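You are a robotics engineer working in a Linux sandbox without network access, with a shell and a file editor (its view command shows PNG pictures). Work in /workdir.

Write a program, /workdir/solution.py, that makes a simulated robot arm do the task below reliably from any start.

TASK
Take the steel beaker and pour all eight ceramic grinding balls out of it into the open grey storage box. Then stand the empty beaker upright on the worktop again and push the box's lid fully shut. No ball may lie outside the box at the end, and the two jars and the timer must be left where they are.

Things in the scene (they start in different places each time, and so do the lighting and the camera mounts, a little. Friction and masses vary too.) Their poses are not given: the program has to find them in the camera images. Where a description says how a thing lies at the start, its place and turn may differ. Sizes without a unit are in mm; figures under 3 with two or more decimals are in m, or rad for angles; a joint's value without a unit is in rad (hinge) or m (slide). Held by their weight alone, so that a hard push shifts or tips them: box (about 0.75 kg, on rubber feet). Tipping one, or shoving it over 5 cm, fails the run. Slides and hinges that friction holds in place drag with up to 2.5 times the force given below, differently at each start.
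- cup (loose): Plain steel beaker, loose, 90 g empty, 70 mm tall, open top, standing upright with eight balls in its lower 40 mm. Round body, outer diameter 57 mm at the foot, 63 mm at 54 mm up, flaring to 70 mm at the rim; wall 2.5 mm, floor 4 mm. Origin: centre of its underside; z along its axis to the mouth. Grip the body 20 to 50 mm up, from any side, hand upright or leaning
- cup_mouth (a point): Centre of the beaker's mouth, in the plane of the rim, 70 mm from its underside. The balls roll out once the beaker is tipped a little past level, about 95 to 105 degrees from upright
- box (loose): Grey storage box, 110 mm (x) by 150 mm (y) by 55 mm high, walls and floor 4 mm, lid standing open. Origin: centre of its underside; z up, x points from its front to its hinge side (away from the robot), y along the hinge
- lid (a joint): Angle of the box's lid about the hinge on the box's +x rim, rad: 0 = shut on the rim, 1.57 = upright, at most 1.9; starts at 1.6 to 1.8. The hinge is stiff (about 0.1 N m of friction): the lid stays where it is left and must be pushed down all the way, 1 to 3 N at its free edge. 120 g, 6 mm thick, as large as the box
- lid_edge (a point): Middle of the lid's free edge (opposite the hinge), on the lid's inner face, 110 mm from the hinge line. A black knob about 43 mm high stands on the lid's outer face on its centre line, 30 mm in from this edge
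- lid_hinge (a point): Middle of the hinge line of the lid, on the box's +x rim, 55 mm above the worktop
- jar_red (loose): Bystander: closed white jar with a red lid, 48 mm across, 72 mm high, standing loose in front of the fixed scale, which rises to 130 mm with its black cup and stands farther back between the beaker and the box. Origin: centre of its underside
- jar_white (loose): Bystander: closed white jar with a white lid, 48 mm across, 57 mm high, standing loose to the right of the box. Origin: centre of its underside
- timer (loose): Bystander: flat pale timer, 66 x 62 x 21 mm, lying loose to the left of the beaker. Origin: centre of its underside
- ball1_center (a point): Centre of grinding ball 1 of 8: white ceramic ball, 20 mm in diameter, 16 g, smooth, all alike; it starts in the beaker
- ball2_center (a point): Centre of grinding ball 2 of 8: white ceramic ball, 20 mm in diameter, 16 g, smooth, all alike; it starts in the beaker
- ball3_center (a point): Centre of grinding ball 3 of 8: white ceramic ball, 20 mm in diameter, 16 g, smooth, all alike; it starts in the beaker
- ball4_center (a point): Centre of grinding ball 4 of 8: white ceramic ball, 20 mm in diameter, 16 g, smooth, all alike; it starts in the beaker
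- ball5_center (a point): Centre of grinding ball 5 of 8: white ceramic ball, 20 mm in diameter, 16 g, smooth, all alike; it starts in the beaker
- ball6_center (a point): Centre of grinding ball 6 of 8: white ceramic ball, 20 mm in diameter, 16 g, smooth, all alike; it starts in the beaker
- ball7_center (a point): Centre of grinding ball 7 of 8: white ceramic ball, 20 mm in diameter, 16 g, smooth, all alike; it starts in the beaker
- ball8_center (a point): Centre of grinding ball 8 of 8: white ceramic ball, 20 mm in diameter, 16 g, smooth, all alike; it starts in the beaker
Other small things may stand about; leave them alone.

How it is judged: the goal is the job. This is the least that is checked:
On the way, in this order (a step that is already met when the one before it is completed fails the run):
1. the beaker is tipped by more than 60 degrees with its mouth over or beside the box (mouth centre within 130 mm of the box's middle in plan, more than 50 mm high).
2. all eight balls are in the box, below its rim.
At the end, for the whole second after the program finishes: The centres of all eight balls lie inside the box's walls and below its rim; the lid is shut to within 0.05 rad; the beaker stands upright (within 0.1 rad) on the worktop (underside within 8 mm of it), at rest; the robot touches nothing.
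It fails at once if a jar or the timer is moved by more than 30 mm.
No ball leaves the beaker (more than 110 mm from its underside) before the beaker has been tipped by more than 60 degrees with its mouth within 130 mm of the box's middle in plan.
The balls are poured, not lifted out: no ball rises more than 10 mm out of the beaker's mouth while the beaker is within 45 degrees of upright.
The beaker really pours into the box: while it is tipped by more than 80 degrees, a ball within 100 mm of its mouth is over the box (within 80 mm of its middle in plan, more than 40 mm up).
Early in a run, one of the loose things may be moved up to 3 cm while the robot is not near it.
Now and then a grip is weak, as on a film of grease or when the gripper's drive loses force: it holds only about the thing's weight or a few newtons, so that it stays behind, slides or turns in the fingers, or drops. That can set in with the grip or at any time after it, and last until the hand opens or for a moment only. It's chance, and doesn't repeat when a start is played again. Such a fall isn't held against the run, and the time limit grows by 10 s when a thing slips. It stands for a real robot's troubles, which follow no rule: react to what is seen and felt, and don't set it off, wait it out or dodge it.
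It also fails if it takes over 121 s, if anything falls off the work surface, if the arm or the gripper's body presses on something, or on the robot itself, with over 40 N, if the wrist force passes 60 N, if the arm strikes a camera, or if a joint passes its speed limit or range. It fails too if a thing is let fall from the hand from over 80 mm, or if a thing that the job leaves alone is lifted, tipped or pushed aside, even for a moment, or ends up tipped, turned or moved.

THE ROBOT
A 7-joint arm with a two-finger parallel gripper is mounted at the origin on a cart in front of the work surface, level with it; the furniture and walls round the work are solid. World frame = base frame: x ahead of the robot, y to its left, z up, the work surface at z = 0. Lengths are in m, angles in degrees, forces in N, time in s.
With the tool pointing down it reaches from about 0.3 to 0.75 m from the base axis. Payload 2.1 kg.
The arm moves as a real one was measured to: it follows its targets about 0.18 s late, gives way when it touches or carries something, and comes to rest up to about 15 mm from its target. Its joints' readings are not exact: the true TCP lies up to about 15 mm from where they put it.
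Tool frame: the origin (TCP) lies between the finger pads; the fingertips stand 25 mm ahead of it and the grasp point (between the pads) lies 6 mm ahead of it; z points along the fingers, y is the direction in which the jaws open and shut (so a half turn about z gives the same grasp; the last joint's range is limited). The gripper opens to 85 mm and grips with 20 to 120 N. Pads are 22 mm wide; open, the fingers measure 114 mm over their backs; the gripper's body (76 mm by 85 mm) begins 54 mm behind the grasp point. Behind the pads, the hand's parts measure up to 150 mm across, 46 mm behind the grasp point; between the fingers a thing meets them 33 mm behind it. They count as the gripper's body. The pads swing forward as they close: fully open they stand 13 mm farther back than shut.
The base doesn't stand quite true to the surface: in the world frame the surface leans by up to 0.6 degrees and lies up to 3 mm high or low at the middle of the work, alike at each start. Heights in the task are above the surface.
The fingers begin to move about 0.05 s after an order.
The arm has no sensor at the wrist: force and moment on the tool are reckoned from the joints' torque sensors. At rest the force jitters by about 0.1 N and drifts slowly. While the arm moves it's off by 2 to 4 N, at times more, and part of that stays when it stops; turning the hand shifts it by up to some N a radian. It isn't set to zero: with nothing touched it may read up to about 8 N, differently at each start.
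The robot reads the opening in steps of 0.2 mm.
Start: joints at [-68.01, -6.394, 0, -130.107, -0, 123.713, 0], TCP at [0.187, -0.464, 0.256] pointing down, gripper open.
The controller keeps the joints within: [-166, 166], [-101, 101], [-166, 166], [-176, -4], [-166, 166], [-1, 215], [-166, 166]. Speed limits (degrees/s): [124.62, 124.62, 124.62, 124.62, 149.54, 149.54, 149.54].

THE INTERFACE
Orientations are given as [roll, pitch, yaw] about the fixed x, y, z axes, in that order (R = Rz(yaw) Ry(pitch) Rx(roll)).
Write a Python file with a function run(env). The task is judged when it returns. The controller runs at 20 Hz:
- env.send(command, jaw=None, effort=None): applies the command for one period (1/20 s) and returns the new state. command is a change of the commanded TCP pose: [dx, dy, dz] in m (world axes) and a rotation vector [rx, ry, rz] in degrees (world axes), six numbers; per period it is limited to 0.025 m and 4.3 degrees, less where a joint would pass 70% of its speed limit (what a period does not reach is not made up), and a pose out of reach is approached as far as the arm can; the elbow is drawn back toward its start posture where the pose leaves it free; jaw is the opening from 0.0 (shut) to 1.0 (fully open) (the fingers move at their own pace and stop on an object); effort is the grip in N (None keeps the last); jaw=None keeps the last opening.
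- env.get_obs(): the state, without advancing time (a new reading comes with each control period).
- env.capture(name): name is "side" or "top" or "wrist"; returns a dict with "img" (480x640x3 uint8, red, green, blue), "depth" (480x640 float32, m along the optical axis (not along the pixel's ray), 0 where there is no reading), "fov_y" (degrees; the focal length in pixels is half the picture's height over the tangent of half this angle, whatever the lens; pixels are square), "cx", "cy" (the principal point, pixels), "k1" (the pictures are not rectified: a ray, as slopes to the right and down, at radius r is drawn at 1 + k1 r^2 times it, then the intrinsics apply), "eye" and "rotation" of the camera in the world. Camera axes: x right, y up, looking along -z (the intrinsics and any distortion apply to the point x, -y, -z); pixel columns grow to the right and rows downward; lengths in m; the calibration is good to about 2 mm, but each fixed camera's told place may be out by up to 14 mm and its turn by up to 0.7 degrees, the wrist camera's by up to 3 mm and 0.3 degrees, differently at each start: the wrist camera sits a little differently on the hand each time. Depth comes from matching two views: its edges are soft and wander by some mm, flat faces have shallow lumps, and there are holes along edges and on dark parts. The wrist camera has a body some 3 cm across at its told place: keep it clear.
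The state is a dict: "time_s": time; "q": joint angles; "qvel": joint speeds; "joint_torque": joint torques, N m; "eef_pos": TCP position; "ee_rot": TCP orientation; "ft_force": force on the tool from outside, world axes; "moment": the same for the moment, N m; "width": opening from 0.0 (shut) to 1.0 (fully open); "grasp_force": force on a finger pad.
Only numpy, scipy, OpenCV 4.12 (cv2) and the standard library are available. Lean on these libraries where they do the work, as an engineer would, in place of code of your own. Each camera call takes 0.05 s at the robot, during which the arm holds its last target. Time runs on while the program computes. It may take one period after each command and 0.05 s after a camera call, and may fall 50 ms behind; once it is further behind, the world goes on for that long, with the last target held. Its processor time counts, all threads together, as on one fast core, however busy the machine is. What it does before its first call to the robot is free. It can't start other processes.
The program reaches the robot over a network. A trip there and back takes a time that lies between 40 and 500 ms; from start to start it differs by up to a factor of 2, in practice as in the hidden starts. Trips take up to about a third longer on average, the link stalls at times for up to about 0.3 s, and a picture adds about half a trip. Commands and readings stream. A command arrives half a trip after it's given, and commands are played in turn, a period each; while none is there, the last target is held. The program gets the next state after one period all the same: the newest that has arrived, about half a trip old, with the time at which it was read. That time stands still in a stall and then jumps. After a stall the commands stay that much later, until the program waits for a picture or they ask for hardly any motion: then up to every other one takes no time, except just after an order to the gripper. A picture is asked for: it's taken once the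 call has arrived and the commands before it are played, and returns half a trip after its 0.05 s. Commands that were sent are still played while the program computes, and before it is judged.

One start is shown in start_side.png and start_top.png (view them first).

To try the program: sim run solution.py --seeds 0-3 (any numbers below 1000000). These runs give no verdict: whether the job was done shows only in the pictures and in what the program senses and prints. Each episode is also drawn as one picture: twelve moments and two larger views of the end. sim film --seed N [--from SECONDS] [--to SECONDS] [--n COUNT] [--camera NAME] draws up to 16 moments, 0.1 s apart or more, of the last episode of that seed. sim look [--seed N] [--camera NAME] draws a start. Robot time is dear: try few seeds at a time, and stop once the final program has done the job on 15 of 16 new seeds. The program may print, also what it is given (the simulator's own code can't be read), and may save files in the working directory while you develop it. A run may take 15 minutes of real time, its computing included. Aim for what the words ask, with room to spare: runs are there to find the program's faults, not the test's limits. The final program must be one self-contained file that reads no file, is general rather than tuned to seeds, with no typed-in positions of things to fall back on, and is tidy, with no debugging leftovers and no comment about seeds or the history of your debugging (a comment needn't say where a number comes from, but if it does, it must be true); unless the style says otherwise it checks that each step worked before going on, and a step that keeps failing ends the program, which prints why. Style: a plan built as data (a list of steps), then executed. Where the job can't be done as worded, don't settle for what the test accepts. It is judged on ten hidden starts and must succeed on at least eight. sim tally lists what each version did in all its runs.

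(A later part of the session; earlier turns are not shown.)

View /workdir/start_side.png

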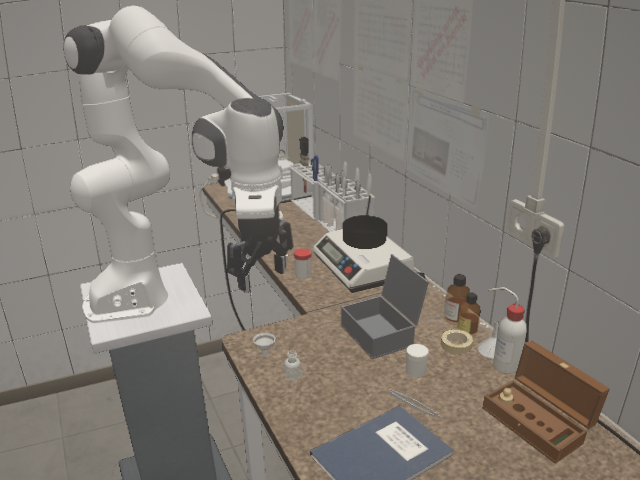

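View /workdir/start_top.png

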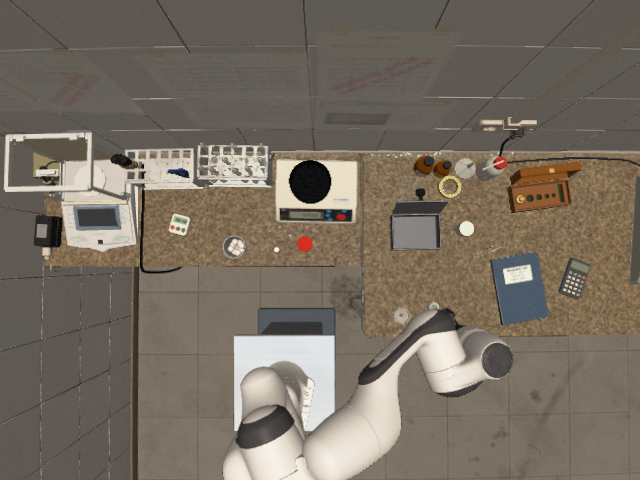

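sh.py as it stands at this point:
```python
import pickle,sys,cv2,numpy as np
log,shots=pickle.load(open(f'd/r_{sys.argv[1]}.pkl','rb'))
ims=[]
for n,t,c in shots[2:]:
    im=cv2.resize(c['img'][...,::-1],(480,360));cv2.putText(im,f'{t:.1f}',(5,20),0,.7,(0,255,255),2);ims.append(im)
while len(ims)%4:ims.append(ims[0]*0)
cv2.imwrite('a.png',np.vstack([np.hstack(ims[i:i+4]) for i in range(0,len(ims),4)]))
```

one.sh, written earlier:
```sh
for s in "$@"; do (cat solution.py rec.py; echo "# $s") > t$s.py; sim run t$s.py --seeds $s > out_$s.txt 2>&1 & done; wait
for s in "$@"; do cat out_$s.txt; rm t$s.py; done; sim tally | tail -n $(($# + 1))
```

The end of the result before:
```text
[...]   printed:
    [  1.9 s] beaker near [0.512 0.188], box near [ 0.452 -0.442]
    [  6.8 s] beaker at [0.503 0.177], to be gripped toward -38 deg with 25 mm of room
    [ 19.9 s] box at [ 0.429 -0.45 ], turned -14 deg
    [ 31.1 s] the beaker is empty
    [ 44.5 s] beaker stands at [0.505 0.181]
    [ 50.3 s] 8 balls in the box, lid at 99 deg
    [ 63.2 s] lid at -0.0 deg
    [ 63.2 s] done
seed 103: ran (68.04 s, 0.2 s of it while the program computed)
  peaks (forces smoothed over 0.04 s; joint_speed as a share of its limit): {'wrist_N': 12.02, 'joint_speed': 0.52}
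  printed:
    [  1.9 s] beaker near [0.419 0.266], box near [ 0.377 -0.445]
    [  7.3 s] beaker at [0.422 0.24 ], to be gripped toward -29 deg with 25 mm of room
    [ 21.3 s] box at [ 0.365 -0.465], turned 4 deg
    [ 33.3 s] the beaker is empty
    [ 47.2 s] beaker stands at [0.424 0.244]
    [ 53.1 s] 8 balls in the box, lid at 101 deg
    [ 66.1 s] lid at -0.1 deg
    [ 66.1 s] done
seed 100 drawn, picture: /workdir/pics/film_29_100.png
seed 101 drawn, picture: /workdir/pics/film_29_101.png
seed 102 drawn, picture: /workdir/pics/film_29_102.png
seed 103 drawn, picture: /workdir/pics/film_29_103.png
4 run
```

```bash
cd /workdir; sim run solution.py --seeds 104-109 | grep -v drawn; sim tally | tail -3
```

View /workdir/pics/film_29_101.png

```text
seed 104: ran (68.74 s, 0.09 s of it while the program computed)
  peaks (forces smoothed over 0.04 s; joint_speed as a share of its limit): {'wrist_N': 11.85, 'joint_speed': 0.51}
  printed:
    [  1.9 s] beaker near [0.527 0.323], box near [ 0.473 -0.385]
    [  7.2 s] beaker at [0.548 0.32 ], to be gripped toward -36 deg with 5 mm of room
    [ 20.8 s] box at [ 0.467 -0.399], turned -19 deg
    [ 32.2 s] the beaker is empty
    [ 46.2 s] beaker stands at [0.549 0.324]
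    [ 52.5 s] 8 balls in the box, lid at 95 deg
    [ 66.8 s] lid at 0.0 deg
    [ 66.8 s] done
seed 105: ran (68.28 s, 0.16 s of it while the program computed)
  peaks (forces smoothed over 0.04 s; joint_speed as a share of its limit): {'wrist_N': 13.12, 'joint_speed': 0.52}
  printed:
    [  1.9 s] beaker near [0.473 0.263], box near [ 0.416 -0.358]
    [  7.2 s] beaker at [0.455 0.239], to be gripped toward -9 deg with 14 mm of room
    [ 23.2 s] box at [ 0.406 -0.371], turned -7 deg
    [ 34.8 s] the beaker is empty
    [ 48.1 s] beaker stands at [0.454 0.243]
    [ 54.1 s] 8 balls in the box, lid at 96 deg
    [ 66.5 s] lid at -0.1 deg
    [ 66.5 s] done
seed 106: ran (68.08 s, 0.29 s of it while the program computed)
  peaks (forces smoothed over 0.04 s; joint_speed as a share of its limit): {'wrist_N': 12.02, 'joint_speed': 0.52}
  printed:
    [  2.0 s] beaker near [0.503 0.239], box near [ 0.533 -0.388]
    [  7.4 s] beaker at [0.506 0.248], to be gripped toward -25 deg with 10 mm of room
    [ 21.4 s] box at [ 0.55  -0.389], turned -8 deg
    [ 33.1 s] the beaker is empty
    [ 46.9 s] beaker stands at [0.506 0.252]
    [ 52.8 s] 8 balls in the box, lid at 102 deg
    [ 66.0 s] lid at 0.1 deg
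    [ 66.0 s] done
seed 107: ran (66.06 s, 0.27 s of it while the program computed)
  peaks (forces smoothed over 0.04 s; joint_speed as a share of its limit): {'wrist_N': 12.91, 'joint_speed': 0.52}
  printed:
    [  2.0 s] beaker near [0.416 0.146], box near [ 0.464 -0.397]
    [  7.0 s] beaker at [0.427 0.158], to be gripped toward -35 deg with 25 mm of room
    [ 20.7 s] box at [ 0.454 -0.406], turned 0 deg
    [ 32.1 s] the beaker is empty
    [ 45.6 s] beaker stands at [0.429 0.161]
    [ 51.1 s] 8 balls in the box, lid at 97 deg
    [ 64.1 s] lid at 0.1 deg
    [ 64.1 s] done
seed 108: ran (64.69 s, 0.06 s of it while the program computed)
  peaks (forces smoothed over 0.04 s; joint_speed as a share of its limit): {'wrist_N': 14.8, 'joint_speed': 0.52}
  printed:
    [  2.0 s] beaker near [0.53  0.128], box near [ 0.41  -0.394]
    [  6.8 s] beaker at [0.533 0.139], to be gripped toward -41 deg with 25 mm of room
    [ 19.9 s] box at [ 0.394 -0.387], turned -12 deg
    [ 31.2 s] the beaker is empty
    [ 44.4 s] beaker stands at [0.536 0.142]
    [ 50.0 s] 8 balls in the box, lid at 94 deg
    [ 62.8 s] lid at -0.0 deg
    [ 62.8 s] done
seed 109: ran (85.83 s, 0.16 s of it while the program computed)
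  peaks (forces smoothed over 0.04 s; joint_speed as a share of its limit): {'wrist_N': 14.09, 'joint_speed': 0.52}
  printed:
    [  2.1 s] beaker near [0.515 0.134], box near [ 0.386 -0.397]
    [  7.2 s] beaker at [0.52  0.153], to be gripped toward -40 deg with 25 mm of room
    [ 17.2 s] could not lift the beaker: the grip fell to 14 N
    [ 24.4 s] beaker at [0.518 0.15 ], to be gripped toward -41 deg with 25 mm of room
    [ 38.4 s] box at [ 0.367 -0.377], turned -13 deg
    [ 50.0 s] the beaker is empty
    [ 63.7 s] beaker stands at [0.519 0.152]
    [ 69.4 s] 8 balls in the box, lid at 98 deg
    [ 83.7 s] lid at 0.1 deg
    [ 83.7 s] done
6 run
version 15, t11.py: 1 runs, on seeds 11; peak wrist force 15 N, highest fall 55 mm, largest shift of a thing to be left alone 0 mm
version 16, t13.py: 1 runs, on seeds 13; peak wrist force 10 N, highest fall 77 mm, largest shift of a thing to be left alone 0 mm
version 17, solution.py as it stands: 10 runs, on seeds 100-109; peak wrist force 15 N, highest fall 86 mm, largest shift of a thing to be left alone 4 mm
```

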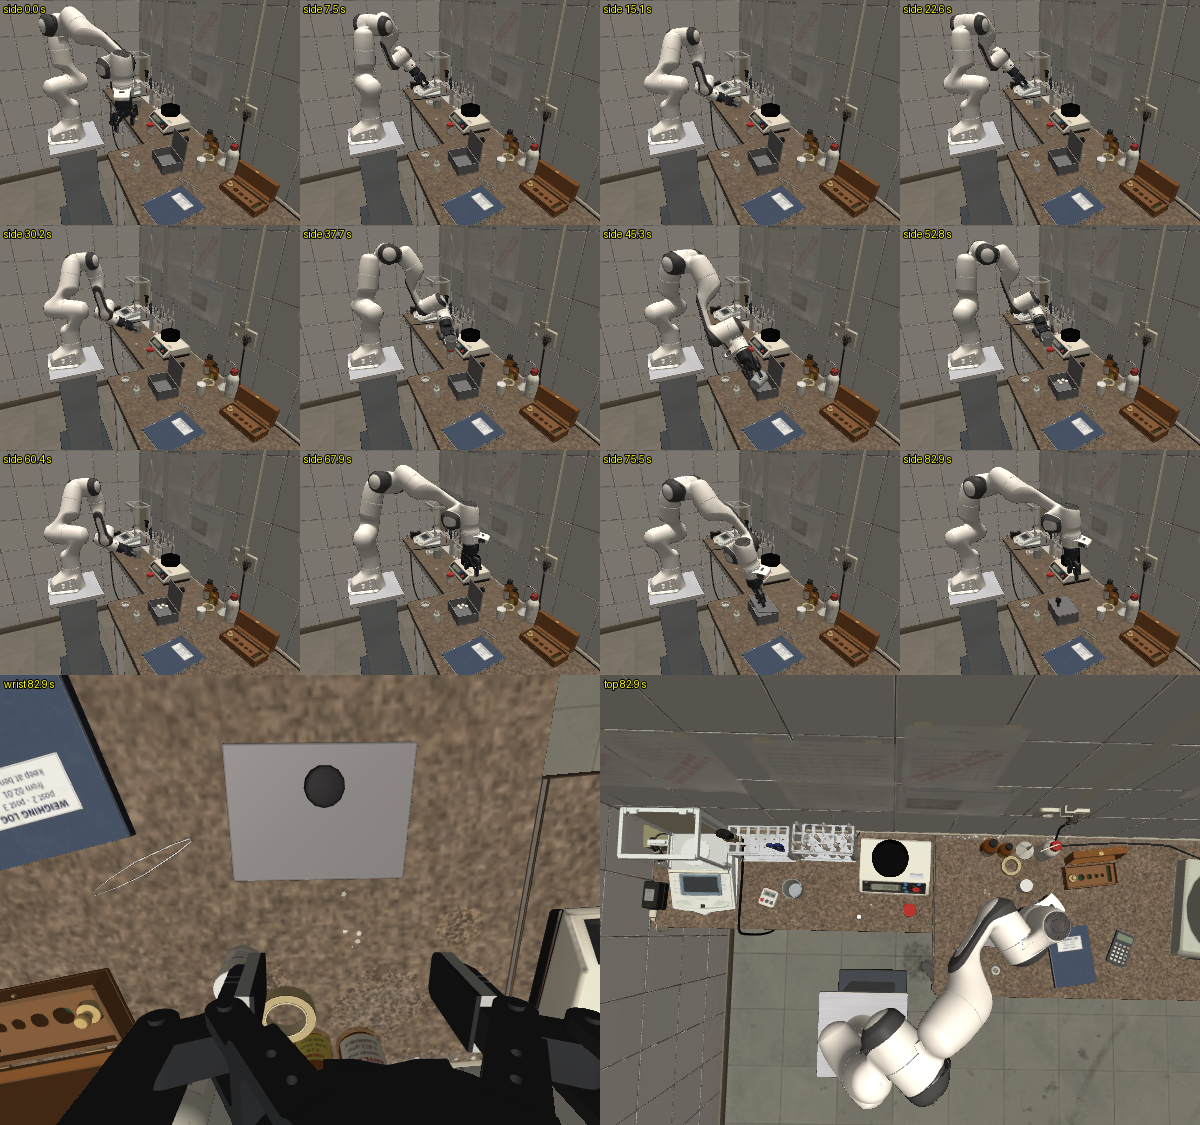

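```bash
cd /workdir; sim film --seed 104 --from 7 --to 19 --n 16 --camera wrist; sim film --seed 104 --from 39 --to 48 --n 12 --camera top; ls -t pics | head -3; sh one.sh 104 105 106 | grep -E "tag|version|room"
```

```text
picture: /workdir/pics/part_3_104.png
picture: /workdir/pics/part_4_104.png
part_4_104.png
part_3_104.png
film_35_109.png
    tag 4920
    [  7.2 s] beaker at [0.547 0.32 ], to be gripped toward -31 deg with 5 mm of room
    tag 9390
    [  7.3 s] beaker at [0.455 0.239], to be gripped toward -9 deg with 14 mm of room
    tag 3926
    [  7.4 s] beaker at [0.506 0.248], to be gripped toward -25 deg with 11 mm of room
version 17, solution.py as it stands: 10 runs, on seeds 100-109; peak wrist force 15 N, highest fall 86 mm, largest shift of a thing to be left alone 4 mm
version 18, t106.py: 1 runs, on seeds 106; peak wrist force 12 N, highest fall 44 mm, largest shift of a thing to be left alone 0 mm
version 19, t104.py: 1 runs, on seeds 104; peak wrist force 12 N, highest fall 64 mm, largest shift of a thing to be left alone 0 mm
version 20, t105.py: 1 runs, on seeds 105; peak wrist force 13 N, highest fall 63 mm, largest shift of a thing to be left alone 0 mm
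```

View /workdir/pics/part_3_104.png

View /workdir/pics/part_4_104.png

```bash
cd /workdir; python3 sh.py 4920; ls pics | tr '\n' ' '
```

View /workdir/a.png

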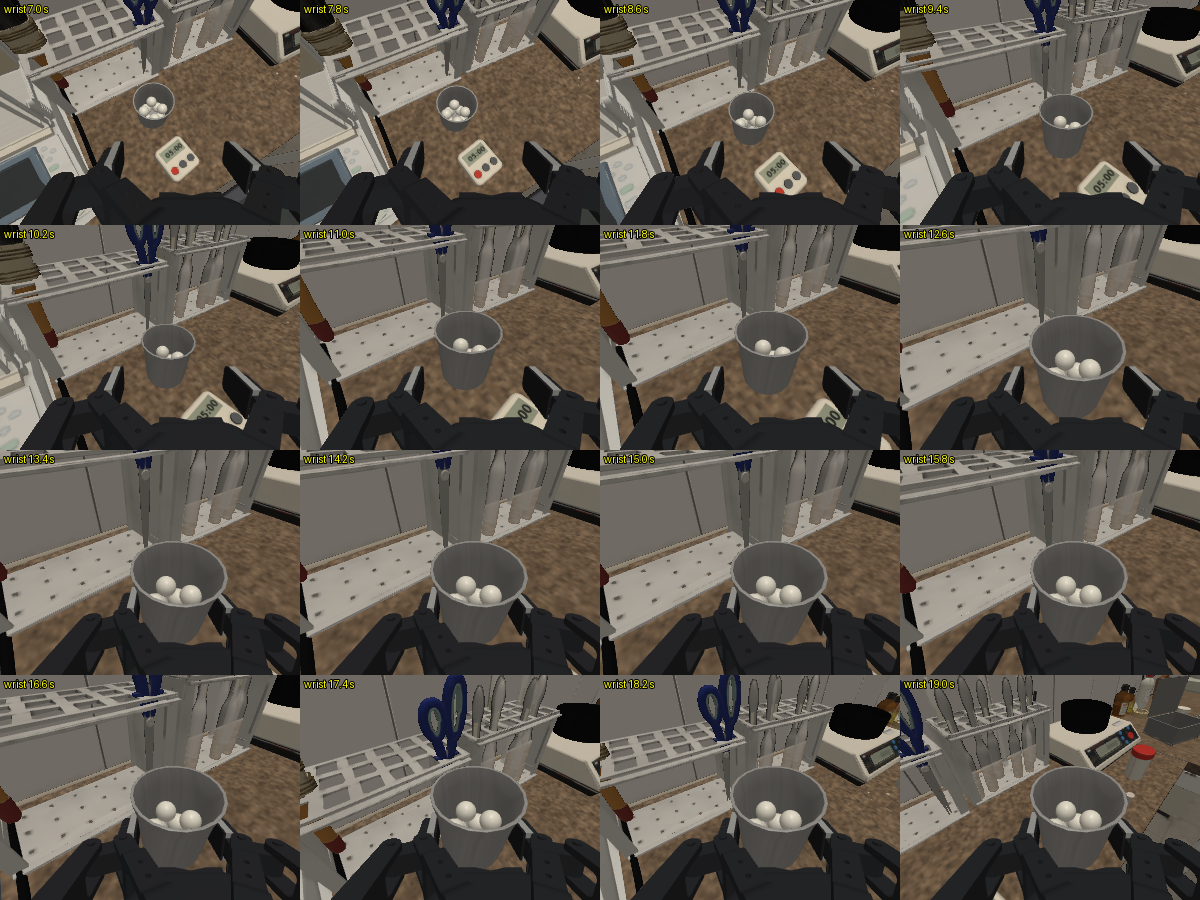

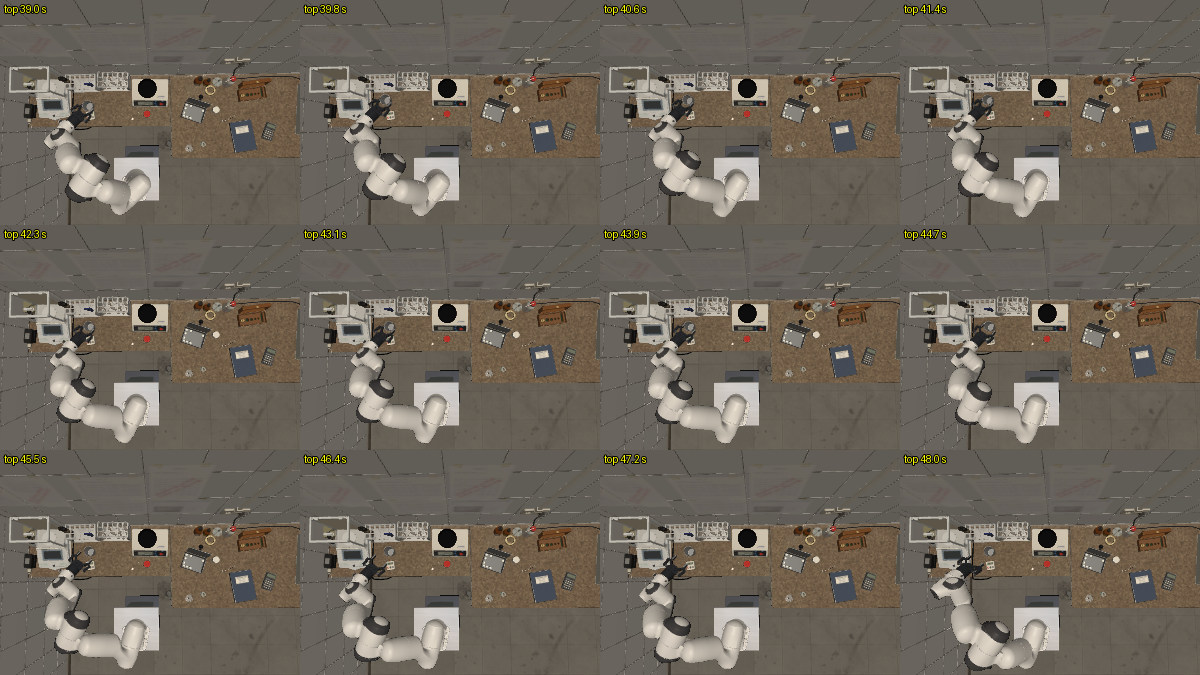

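```text
film_13_1.png film_13_2.png film_13_3.png film_13_4.png film_14_5.png film_15_4.png film_16_6.png film_17_7.png film_18_9.png film_19_8.png film_20_9.png film_21_7.png film_22_11.png film_23_12.png film_24_13.png film_25_10.png film_29_100.png film_29_101.png film_29_102.png film_29_103.png film_35_104.png film_35_105.png film_35_106.png film_35_107.png film_35_108.png film_35_109.png film_36_104.png film_37_105.png film_38_106.png film_8_0.png film_8_1.png film_9_0.png part_0_0.png part_1_4.png part_2_7.png part_3_104.png part_4_104.png
```

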